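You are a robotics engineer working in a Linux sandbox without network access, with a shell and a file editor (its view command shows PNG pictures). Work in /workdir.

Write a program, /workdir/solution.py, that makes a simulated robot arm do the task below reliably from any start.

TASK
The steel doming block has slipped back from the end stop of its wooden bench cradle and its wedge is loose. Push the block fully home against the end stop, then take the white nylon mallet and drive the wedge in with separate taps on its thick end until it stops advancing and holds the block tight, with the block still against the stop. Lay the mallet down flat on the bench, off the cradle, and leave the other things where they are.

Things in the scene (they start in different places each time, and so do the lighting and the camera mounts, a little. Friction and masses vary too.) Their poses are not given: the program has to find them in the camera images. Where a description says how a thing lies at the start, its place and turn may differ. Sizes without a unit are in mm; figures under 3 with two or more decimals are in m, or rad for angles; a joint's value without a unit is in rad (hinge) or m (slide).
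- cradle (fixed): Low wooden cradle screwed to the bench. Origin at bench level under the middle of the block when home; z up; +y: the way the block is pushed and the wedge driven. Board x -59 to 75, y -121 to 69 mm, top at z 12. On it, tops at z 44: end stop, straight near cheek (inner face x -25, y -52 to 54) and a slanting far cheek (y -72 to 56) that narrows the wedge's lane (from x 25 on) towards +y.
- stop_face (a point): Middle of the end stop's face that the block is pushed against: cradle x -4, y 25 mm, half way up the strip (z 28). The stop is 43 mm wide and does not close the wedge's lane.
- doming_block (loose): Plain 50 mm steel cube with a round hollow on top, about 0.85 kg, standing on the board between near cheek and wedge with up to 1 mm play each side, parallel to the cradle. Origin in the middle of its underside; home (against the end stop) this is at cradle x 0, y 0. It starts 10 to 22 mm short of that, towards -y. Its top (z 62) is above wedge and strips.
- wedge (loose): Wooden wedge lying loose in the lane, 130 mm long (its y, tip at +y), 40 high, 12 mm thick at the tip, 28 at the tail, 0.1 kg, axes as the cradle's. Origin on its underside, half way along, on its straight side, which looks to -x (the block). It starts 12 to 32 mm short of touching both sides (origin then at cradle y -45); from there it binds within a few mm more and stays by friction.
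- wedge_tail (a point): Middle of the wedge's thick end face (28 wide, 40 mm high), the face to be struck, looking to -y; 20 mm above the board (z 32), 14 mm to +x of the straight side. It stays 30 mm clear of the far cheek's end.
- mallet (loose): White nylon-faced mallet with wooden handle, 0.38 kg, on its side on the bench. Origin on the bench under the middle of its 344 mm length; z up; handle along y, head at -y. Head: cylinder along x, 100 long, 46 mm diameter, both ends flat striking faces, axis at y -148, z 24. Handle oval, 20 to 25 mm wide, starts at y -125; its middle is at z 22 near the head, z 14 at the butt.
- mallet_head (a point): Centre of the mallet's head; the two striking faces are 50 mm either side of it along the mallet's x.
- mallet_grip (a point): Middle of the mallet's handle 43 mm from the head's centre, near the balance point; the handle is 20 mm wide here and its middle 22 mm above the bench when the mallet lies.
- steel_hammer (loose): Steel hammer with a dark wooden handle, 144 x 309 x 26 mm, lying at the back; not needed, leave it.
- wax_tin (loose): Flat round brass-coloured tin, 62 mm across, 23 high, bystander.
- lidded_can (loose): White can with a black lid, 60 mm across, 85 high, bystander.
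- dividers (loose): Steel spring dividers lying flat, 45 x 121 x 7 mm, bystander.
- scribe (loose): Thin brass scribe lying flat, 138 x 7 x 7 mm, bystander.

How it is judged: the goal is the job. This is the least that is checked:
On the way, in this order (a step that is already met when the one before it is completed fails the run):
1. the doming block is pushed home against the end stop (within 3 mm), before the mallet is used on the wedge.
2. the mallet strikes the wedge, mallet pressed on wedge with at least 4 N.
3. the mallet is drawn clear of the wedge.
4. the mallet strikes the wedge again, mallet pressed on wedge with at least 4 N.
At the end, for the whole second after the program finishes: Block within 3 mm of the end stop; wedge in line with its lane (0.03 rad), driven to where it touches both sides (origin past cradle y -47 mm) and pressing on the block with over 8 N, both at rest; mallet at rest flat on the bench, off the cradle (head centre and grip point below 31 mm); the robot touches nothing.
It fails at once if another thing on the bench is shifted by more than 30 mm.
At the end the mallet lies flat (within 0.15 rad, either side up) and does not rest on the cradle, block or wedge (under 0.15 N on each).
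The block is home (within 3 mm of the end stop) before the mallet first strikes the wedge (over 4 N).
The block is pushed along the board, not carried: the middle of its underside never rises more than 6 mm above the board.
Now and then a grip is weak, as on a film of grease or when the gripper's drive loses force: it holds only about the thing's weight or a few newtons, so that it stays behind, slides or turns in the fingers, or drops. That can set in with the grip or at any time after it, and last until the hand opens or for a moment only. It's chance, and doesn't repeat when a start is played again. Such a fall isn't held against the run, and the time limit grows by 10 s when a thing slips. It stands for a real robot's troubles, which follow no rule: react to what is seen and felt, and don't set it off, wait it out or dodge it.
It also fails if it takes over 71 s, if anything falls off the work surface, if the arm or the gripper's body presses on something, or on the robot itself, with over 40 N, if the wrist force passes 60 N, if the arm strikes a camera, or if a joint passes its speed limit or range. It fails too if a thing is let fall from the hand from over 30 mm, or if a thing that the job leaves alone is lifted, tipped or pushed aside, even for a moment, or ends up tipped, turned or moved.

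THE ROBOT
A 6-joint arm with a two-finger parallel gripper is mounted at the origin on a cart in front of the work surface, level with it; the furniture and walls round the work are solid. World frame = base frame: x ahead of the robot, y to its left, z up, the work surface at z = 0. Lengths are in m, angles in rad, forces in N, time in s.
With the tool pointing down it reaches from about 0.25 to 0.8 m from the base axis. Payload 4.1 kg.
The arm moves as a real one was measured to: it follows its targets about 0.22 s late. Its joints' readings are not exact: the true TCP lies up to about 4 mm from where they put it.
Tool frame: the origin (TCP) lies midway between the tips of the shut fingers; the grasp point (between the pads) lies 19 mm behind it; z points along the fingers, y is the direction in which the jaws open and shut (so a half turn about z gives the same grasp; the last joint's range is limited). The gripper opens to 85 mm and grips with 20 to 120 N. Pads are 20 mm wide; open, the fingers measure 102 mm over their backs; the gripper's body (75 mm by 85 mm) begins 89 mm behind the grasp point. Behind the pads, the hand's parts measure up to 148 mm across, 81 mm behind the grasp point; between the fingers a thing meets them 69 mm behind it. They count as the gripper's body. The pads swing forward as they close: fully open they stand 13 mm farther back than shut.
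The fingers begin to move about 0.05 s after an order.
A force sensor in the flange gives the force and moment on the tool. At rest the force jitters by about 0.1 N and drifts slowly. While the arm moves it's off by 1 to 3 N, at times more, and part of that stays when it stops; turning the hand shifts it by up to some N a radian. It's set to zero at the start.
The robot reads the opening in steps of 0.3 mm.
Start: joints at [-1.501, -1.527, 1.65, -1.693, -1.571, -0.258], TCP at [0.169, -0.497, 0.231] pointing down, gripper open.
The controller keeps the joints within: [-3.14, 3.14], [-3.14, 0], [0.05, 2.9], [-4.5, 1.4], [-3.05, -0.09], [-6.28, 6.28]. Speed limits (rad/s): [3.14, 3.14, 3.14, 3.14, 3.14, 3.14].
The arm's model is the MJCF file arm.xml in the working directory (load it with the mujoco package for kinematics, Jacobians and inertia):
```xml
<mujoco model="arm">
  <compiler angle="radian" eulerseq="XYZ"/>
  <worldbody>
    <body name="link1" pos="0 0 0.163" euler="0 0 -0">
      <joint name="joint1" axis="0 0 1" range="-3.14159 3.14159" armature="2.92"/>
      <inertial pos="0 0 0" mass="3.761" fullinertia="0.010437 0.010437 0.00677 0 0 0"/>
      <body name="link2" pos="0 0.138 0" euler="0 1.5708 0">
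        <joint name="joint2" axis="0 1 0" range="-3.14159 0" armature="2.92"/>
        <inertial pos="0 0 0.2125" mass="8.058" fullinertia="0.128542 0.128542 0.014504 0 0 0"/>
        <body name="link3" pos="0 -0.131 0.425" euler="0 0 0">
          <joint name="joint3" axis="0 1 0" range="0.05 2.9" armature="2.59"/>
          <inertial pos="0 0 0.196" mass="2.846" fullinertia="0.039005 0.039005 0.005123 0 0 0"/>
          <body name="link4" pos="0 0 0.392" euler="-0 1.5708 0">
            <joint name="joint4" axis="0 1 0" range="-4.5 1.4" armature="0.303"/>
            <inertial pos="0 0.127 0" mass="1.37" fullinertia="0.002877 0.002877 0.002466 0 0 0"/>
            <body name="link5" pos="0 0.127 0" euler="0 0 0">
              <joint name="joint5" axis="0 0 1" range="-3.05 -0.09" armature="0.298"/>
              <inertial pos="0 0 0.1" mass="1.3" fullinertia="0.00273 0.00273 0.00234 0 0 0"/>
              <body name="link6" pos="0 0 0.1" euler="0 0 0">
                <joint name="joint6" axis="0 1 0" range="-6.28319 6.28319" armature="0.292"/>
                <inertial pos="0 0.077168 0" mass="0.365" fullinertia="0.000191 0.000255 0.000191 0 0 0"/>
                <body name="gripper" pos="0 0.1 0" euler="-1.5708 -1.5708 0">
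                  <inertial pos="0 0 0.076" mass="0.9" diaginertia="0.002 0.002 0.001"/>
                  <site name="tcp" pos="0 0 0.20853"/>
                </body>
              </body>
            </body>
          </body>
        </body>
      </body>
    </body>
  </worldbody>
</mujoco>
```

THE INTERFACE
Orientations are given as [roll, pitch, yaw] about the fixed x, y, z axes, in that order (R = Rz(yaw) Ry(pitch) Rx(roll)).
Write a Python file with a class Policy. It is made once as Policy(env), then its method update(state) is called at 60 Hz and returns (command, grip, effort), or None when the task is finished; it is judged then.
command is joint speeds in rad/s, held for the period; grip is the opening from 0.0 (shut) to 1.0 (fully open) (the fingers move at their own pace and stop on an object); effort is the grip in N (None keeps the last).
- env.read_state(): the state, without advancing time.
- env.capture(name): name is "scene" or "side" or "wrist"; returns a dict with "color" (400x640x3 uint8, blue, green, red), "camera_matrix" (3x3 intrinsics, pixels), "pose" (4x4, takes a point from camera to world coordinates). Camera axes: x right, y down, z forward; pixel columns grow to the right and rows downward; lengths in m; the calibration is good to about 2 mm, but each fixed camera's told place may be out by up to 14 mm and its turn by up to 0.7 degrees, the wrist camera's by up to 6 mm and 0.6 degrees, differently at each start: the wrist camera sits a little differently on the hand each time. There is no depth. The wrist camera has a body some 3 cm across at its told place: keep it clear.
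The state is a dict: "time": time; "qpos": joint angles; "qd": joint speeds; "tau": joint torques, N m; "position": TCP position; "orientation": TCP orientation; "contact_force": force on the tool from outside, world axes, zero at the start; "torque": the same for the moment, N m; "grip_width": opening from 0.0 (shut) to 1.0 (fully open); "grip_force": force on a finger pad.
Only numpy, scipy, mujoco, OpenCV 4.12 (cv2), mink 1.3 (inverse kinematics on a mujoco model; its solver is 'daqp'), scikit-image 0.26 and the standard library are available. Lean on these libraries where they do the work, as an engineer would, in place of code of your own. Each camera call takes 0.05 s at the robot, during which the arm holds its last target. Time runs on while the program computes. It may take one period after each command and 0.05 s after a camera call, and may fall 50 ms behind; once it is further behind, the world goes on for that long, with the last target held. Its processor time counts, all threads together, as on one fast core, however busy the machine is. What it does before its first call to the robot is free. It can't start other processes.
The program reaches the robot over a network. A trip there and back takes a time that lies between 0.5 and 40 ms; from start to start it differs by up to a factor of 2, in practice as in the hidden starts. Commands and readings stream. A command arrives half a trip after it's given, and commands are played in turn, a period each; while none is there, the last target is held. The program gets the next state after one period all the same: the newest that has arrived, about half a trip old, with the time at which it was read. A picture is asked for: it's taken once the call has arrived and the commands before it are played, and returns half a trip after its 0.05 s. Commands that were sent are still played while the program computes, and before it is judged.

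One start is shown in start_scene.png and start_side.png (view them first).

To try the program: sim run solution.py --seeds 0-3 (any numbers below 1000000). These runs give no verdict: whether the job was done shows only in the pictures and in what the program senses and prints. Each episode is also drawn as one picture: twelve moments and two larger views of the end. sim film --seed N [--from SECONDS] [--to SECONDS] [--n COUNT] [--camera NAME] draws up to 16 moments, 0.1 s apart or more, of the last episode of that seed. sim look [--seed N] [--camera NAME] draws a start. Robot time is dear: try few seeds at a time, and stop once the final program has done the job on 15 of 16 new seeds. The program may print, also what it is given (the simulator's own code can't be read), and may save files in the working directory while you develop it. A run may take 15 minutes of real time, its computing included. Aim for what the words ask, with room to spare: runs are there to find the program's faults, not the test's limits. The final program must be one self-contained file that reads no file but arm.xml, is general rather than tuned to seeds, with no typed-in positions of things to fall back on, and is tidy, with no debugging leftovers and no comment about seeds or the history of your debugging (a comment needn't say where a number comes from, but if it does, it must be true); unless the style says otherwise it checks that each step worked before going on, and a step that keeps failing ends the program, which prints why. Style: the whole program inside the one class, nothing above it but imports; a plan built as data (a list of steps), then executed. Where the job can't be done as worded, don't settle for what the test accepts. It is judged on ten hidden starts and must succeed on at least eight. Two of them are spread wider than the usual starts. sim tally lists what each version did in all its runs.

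View /workdir/start_scene.png

View /workdir/start_side.png

```bash
cd /workdir; ls -la; cat arm.xml | head -5; sim --help; sim run --help; sim look --help; sim film --help; nproc; python -V
```

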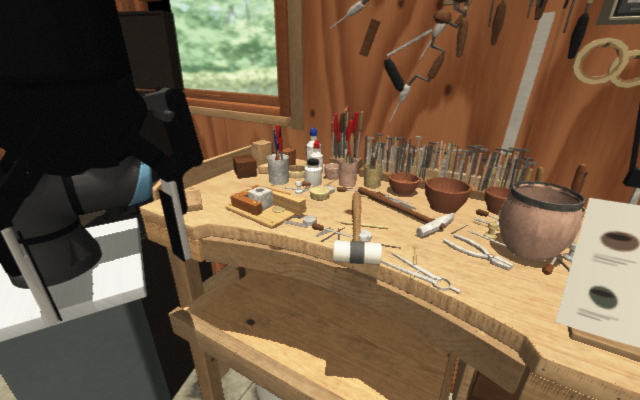

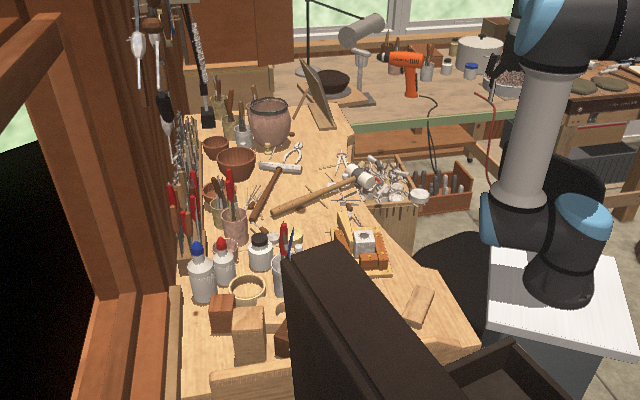

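```text
total 852
drwxr-xr-x  3 agent agent   4096 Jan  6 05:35 .
drwxr-xr-x 23 root  root    4096 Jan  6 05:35 ..
-rw-r--r--  1 agent agent   1909 Jan  1  1970 arm.xml
drwxr-xr-x  2 agent agent   4096 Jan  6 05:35 pics
-rw-r--r--  1 agent agent 383834 Jan  1  1970 start_scene.png
-rw-r--r--  1 agent agent 467479 Jan  1  1970 start_side.png
<mujoco model="arm">
  <compiler angle="radian" eulerseq="XYZ"/>
  <worldbody>
    <body name="link1" pos="0 0 0.163" euler="0 0 -0">
      <joint name="joint1" axis="0 0 1" range="-3.14159 3.14159" armature="2.92"/>
usage: sim [-h] {run,look,film,tally} ...

positional arguments:
  {run,look,film,tally}

options:
  -h, --help            show this help message and exit
usage: sim run [-h] [--seeds SEEDS] [--film] program

positional arguments:
  program

options:
  -h, --help     show this help message and exit
  --seeds SEEDS
  --film
usage: sim look [-h] [--seed SEED] [--camera CAMERA]

options:
  -h, --help       show this help message and exit
  --seed SEED
  --camera CAMERA
usage: sim film [-h] [--seed SEED] [--from START] [--to STOP] [--n N]
                [--camera CAMERA]

options:
  -h, --help       show this help message and exit
  --seed SEED
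  --from START
  --to STOP
  --n N
  --camera CAMERA
4
Python 3.13.15
```

```bash
cd /workdir; ls -la pics; sim tally; for s in 1 2 3; do sim look --seed $s; done; sim look --seed 1 --camera wrist; ls pics
```

```text
total 8
drwxr-xr-x 2 agent agent 4096 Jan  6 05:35 .
drwxr-xr-x 3 agent agent 4096 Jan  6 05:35 ..
no runs yet
picture: /workdir/pics/look_1.png
picture: /workdir/pics/look_2.png
picture: /workdir/pics/look_3.png
picture: /workdir/pics/look_4.png
look_1.png
look_2.png
look_3.png
look_4.png
```

View /workdir/pics/look_1.png

View /workdir/pics/look_2.png

View /workdir/pics/look_4.png

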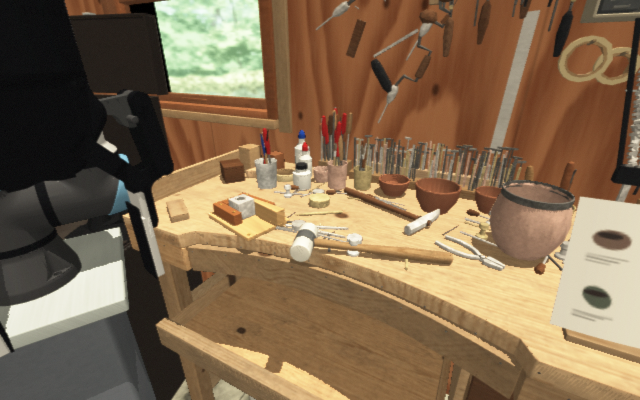

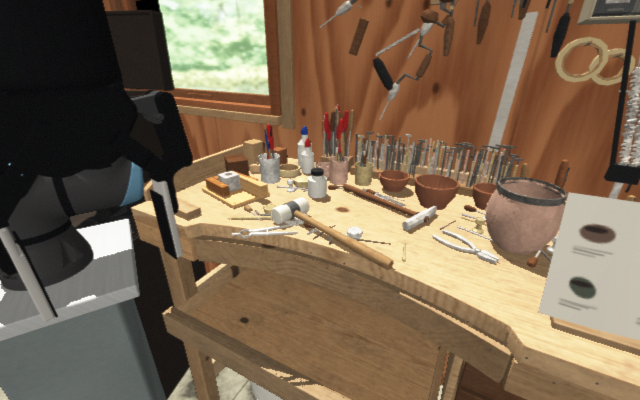

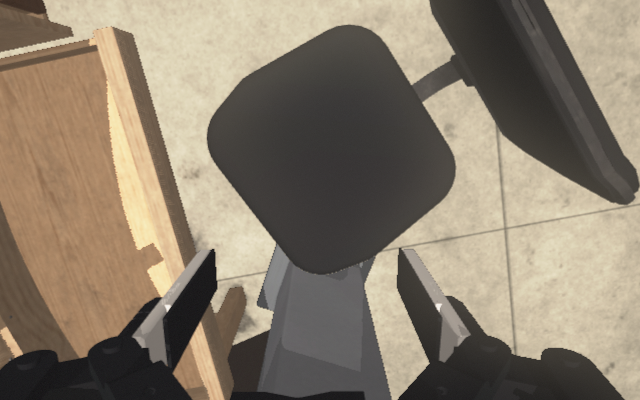

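```bash
cd /workdir; mkdir -p dev data; cat > dev/probe0.py <<'E'
import numpy as np, pickle, time
class Policy:
    def __init__(s, env):
        s.env=env
    def update(s, st):
        np.set_printoptions(precision=4, suppress=True)
        d={n:s.env.capture(n) for n in ('scene','side','wrist')}
        print(st)
        for n in d: print(n, d[n]['camera_matrix'], d[n]['pose'], sep='\n')
        pickle.dump((st,d),open('/workdir/data/p0.pkl','wb'))
        return None
E
sim run dev/probe0.py --seeds 0; ls data pics
```

```text
seed 0: ran (1.46 s)
  peaks (forces smoothed over 0.04 s; joint_speed as a share of its limit): {'wrist_N': 0.03, 'joint_speed': 0.0}
  printed:
    {'time': 0.0, 'qpos': array([-1.5011, -1.5271,  1.6496, -1.6932, -1.5708, -0.2581]), 'qd': array([ 0.0012, -0.0007, -0.0014, -0.0006, -0.0014,  0.0005]), 'tau': array([  0.0072, -24.9309, -22.9388,  -2.5108,   0.0068,   0.0034]), 'position': array([ 0.169 , -0.497 ,  0.2312]), 'orientation': array([-3.1416,  0.0001, -1.243 ]), 'contact_force': array([0., 0., 0.]), 'torque': array([-0.0001, -0.0009,  0.0006]), 'grip_force': 0.0, 'grip_width': 1.000327868852459}
    scene
    [[311.3874   0.     320.3294]
     [  0.     311.3874 199.5222]
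     [  0.       0.       1.    ]]
    [[ 0.8483 -0.2426  0.4706  0.203 ]
     [-0.5283 -0.3289  0.7827 -0.7543]
     [-0.0351 -0.9127 -0.4072  0.3999]
     [ 0.      0.      0.      1.    ]]
    side
    [[481.8736   0.     317.3886]
     [  0.     481.8736 199.3441]
     [  0.       0.       1.    ]]
    [[-0.9481 -0.1752  0.2653  0.2482]
     [-0.3178  0.5422 -0.7779  0.9434]
     [-0.0075 -0.8218 -0.5697  0.8001]
     [ 0.      0.      0.      1.    ]]
    wrist
    [[398.0875   0.     316.1452]
     [  0.     398.0875 202.2365]
     [  0.       0.       1.    ]]
    [[-0.9469 -0.3116 -0.0792  0.1915]
     [-0.3215  0.9176  0.2338 -0.5665]
     [-0.0002  0.2468 -0.9691  0.4197]
     [ 0.      0.      0.      1.    ]]
1 run
data:
p0.pkl

pics:
look_1.png
look_2.png
look_3.png
look_4.png
```

```bash
cd /workdir; cat > dev/util.py <<'E'
import numpy as np, cv2, pickle
def proj(c,P):
    T=c['pose'];q=(np.asarray(P)-T[:3,3])@T[:3,:3];u=q@c['camera_matrix'].T
    return u[...,:2]/u[...,2:]
def ortho(c,z=0,x=(0.1,1.0),y=(-0.6,0.6),res=0.001,grid=True):
    xs=np.arange(x[1],x[0],-res);ys=np.arange(y[1],y[0],-res)
    X,Y=np.meshgrid(xs,ys,indexing='ij');uv=proj(c,np.stack([X,Y,X*0+z],-1)).astype(np.float32)
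    im=cv2.remap(c['color'],uv[...,0],uv[...,1],cv2.INTER_LINEAR)
    if grid:
        for a in np.arange(np.ceil(x[0]*10)/10,x[1],0.1):
            r=int((x[1]-a)/res);cv2.line(im,(0,r),(im.shape[1],r),(255,200,0),1);cv2.putText(im,'%.1f'%a,(0,r),0,0.5,(0,255,0))
        for a in np.arange(np.ceil(y[0]*10)/10,y[1],0.1):
            r=int((y[1]-a)/res);cv2.line(im,(r,0),(r,im.shape[0]),(255,200,0),1);cv2.putText(im,'%.1f'%a,(r,15),0,0.5,(0,255,0))
    return im
E
python -c "
import sys;sys.path.insert(0,'dev')
from util import *
st,d=pickle.load(open('data/p0.pkl','rb'))
cv2.imwrite('pics/o.png',np.vstack([ortho(d['scene'],res=.0012),ortho(d['side'],res=.0012)]))"
```

View /workdir/pics/o.png

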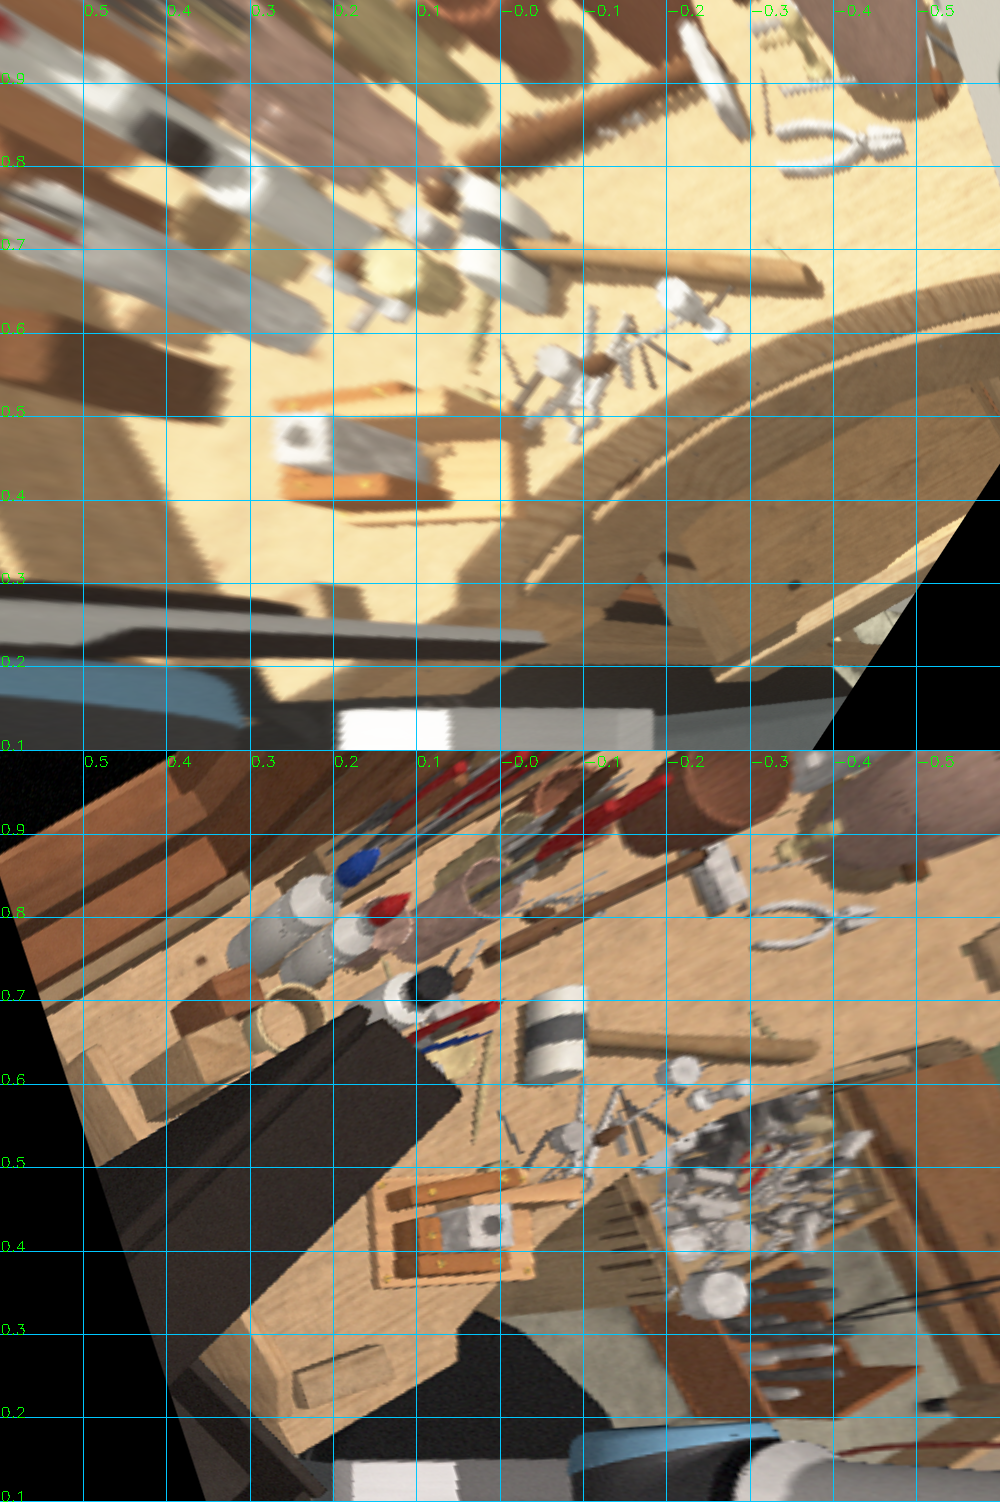

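```bash
cd /workdir; rm pics/look*; for s in $(seq 0 23); do p=$(sim look --seed $s --camera side | cut -d' ' -f2); mv $p data/side_$s.png;  p=$(sim look --seed $s --camera scene | cut -d' ' -f2); mv $p data/scene_$s.png; done
python -c "
import cv2,numpy as np
for nm,sl in (('side',np.s_[100:330,190:460]),('scene',np.s_[140:300,170:520])):
  ims=[]
  for s in range(24):
    im=cv2.imread(f'data/{nm}_{s}.png')[sl];im=cv2.resize(im,None,fx=1.3,fy=1.3,interpolation=cv2.INTER_CUBIC);cv2.putText(im,str(s),(3,20),0,.7,(0,255,0),2);ims.append(im)
  k=6 if nm=='side' else 4
  cv2.imwrite(f'pics/m_{nm}.png',np.vstack([np.hstack(ims[i:i+k]) for i in range(0,24,k)]))"
```

View /workdir/pics/m_side.png

View /workdir/pics/m_scene.png

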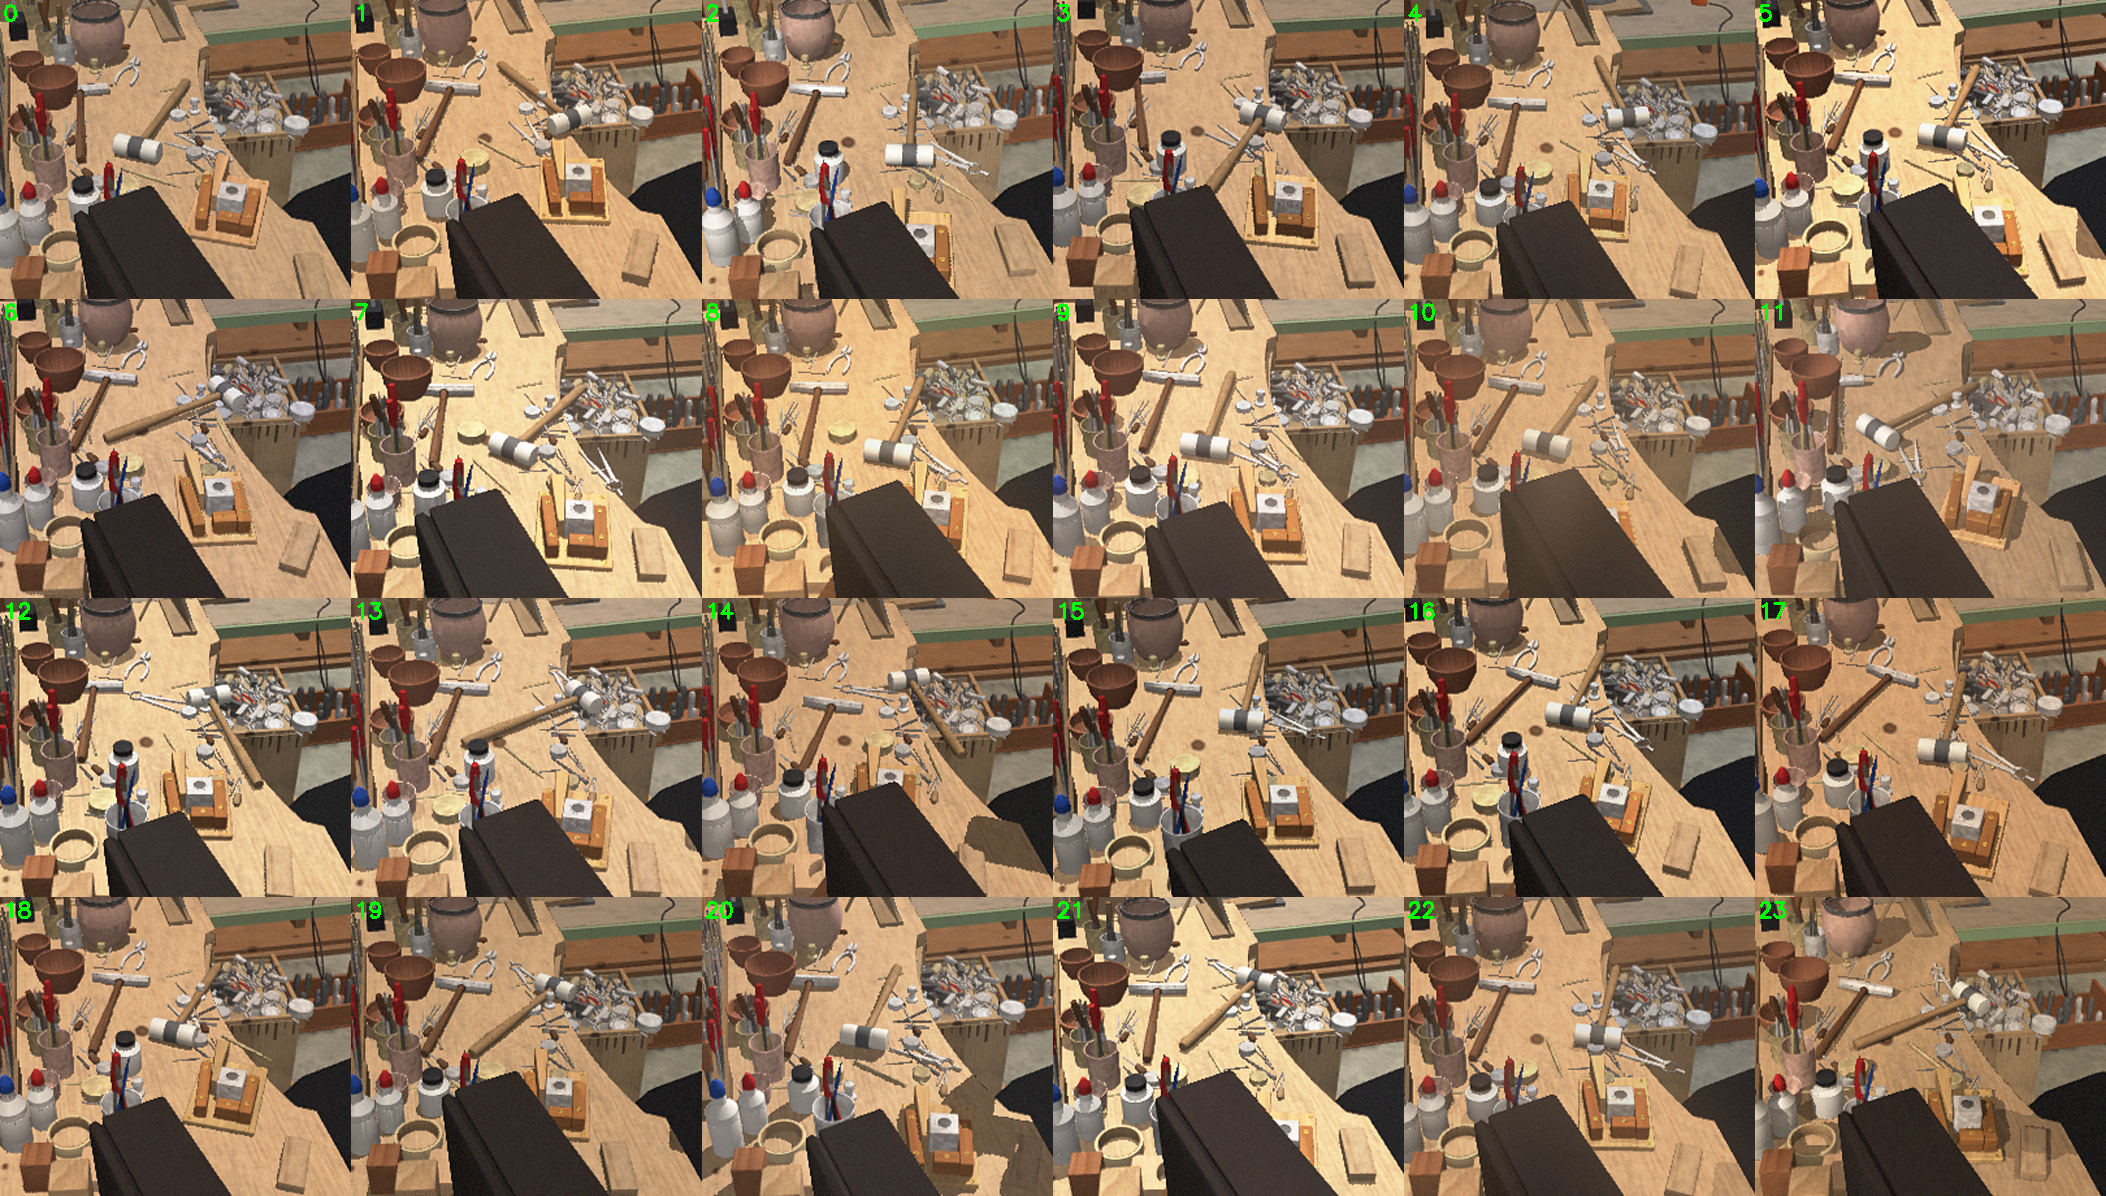

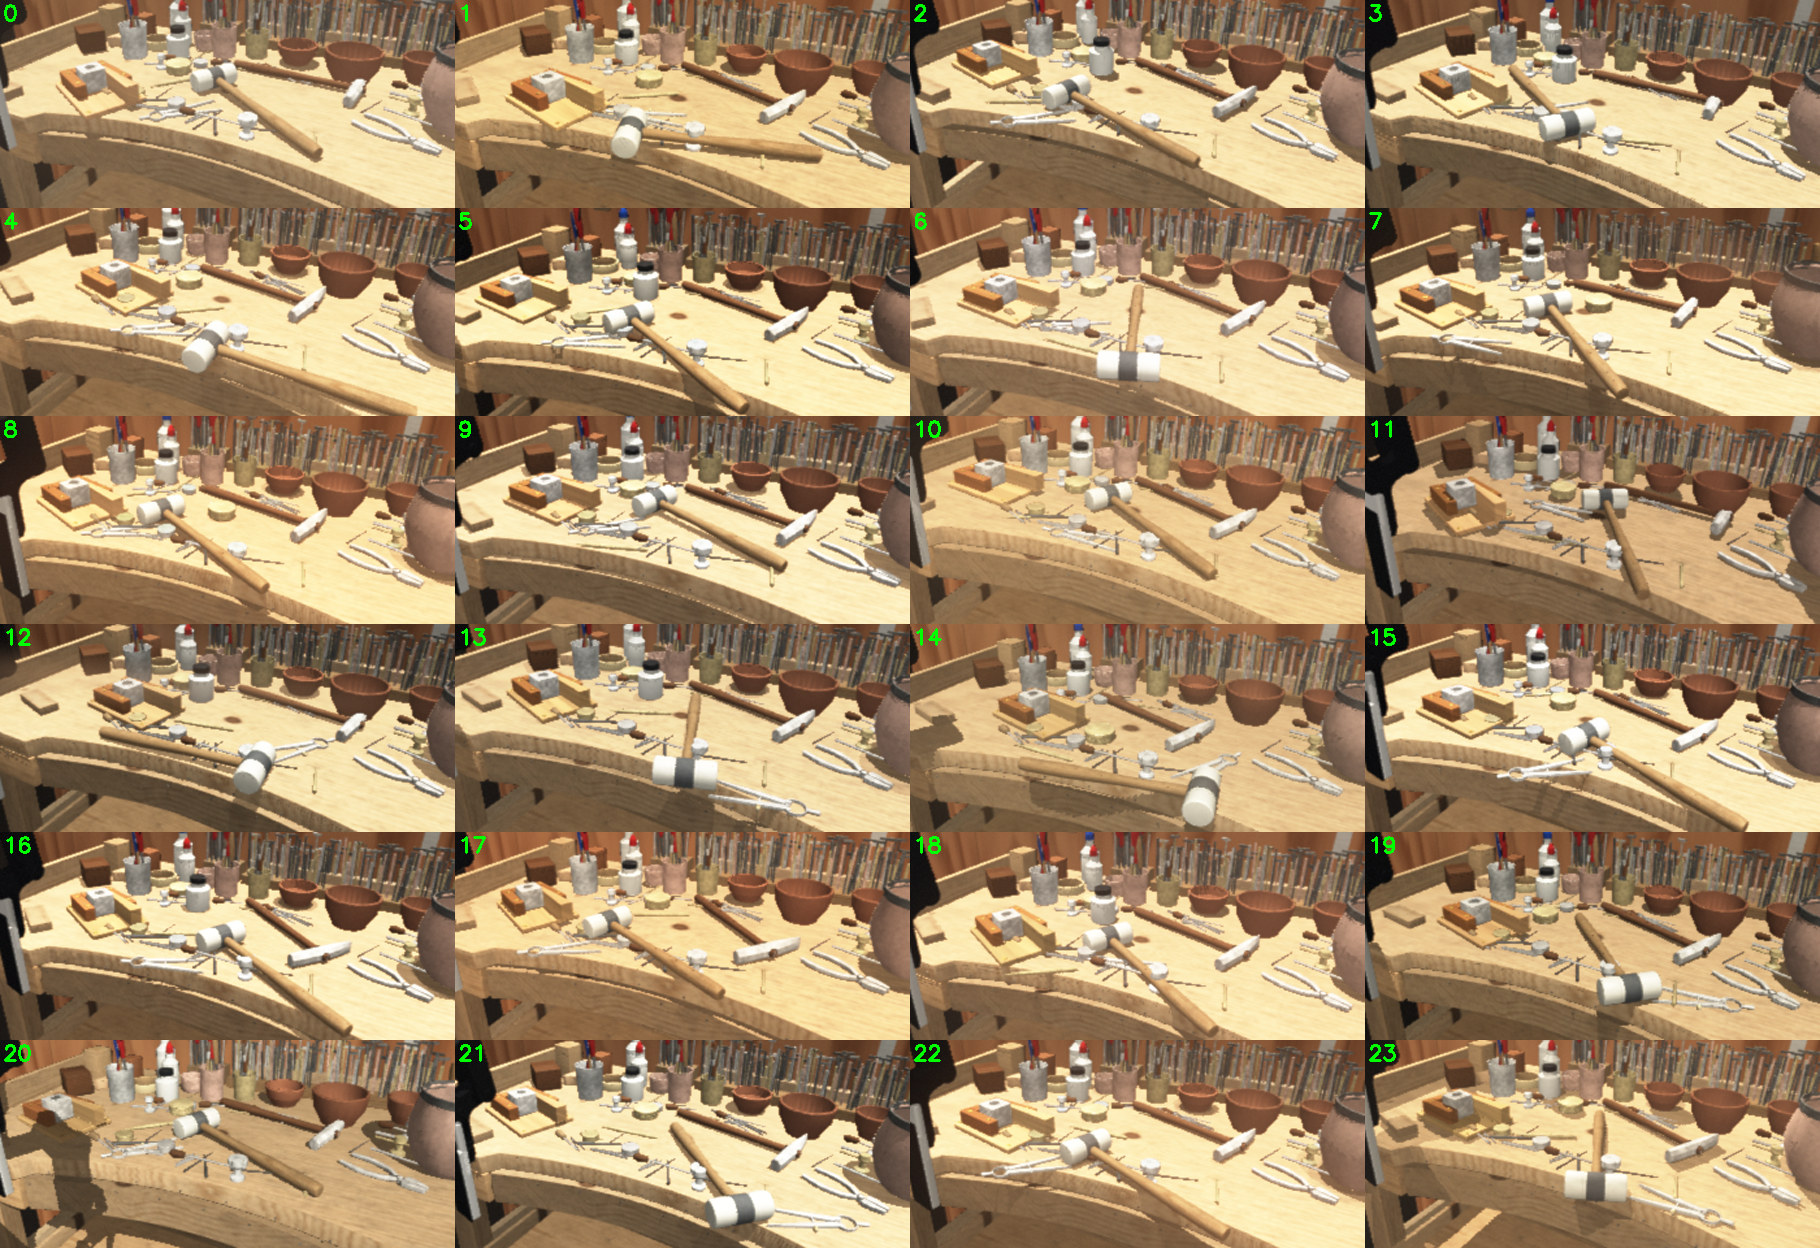

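```bash
cd /workdir; cat > dev/probe1.py <<'E'
import numpy as np, pickle, time, mujoco, mink, os
from scipy.spatial.transform import Rotation
class Policy:
    DT=1/60
    def __init__(s, env):
        s.env=env
        s.model=mujoco.MjModel.from_xml_path('arm.xml')
        s.cfg=mink.Configuration(s.model)
        s.task=mink.FrameTask('tcp','site',1.0,1.0)
        s.st=env.read_state()
        s.cfg.update(s.st['qpos'])
        s.pose=np.r_[s.st['position'],s.st['orientation'][2],0.]
        s.grip=1.;s.g=s.run();s.shots=[];s.log=[]
    def step(s,pose):
        R=Rotation.from_euler('xyz',[np.pi,pose[4],pose[3]]).as_matrix()
        s.task.set_target(mink.SE3.from_rotation_and_translation(mink.SO3.from_matrix(R),pose[:3]))
        q=s.cfg.q.copy()
        for _ in range(2): s.cfg.integrate_inplace(mink.solve_ik(s.cfg,[s.task],s.DT,'daqp',damping=1e-8),s.DT)
        s.pose=pose
        return (s.cfg.q-q)/s.DT
    def move(s,goal,T):
        a=s.pose.copy();n=int(T*60);goal=np.array(goal,float)
        for i in range(1,n+1):
            u=i/n;yield s.step(a+(goal-a)*u**3*(10-15*u+6*u*u))
    def wait(s,T):
        for _ in range(int(T*60)): yield np.zeros(6)
    def shot(s,n='wrist'):
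        c=s.env.capture(n);c['state']=s.env.read_state();c['name']=n;s.shots.append(c)
    def run(s):
        s.shot('scene');s.shot('side');s.shot()
        for g,T,gr in [([.55,-.22,.30,0,-.25],2,1),([.47,.1,.30,0,-.25],1.2,1),([.46,.1,.14,0,0],1,0),([.46,.1,.14,1.57,0],1.3,0),([.6,-.12,.14,1.57,0],1.2,.5),([.6,-.12,.14,-1.57,0],2.4,.5)]:
            s.grip=gr
            yield from s.move(g,T);yield from s.wait(.6);s.shot()
        pickle.dump((s.shots,s.log),open('/workdir/data/p1_%d.pkl'%int(s.shots[0]['pose'][0,3]*1e6),'wb'))
        print(int(s.shots[0]['pose'][0,3]*1e6))
    def update(s, st):
        s.st=st;s.log.append((st,s.cfg.q.copy(),s.pose.copy()))
        v=next(s.g,None)
        return None if v is None else (v,s.grip,40)
E
time sim run dev/probe1.py --seeds 0; 
```

```text
seed 0: ran (14.47 s)
  peaks (forces smoothed over 0.04 s; joint_speed as a share of its limit): {'wrist_N': 1.41, 'joint_speed': 0.76}
  printed:
    202972
seed 0 drawn, picture: /workdir/pics/film_2_0.png
1 run

real	0m26.111s
user	0m0.029s
sys	0m0.007s
```

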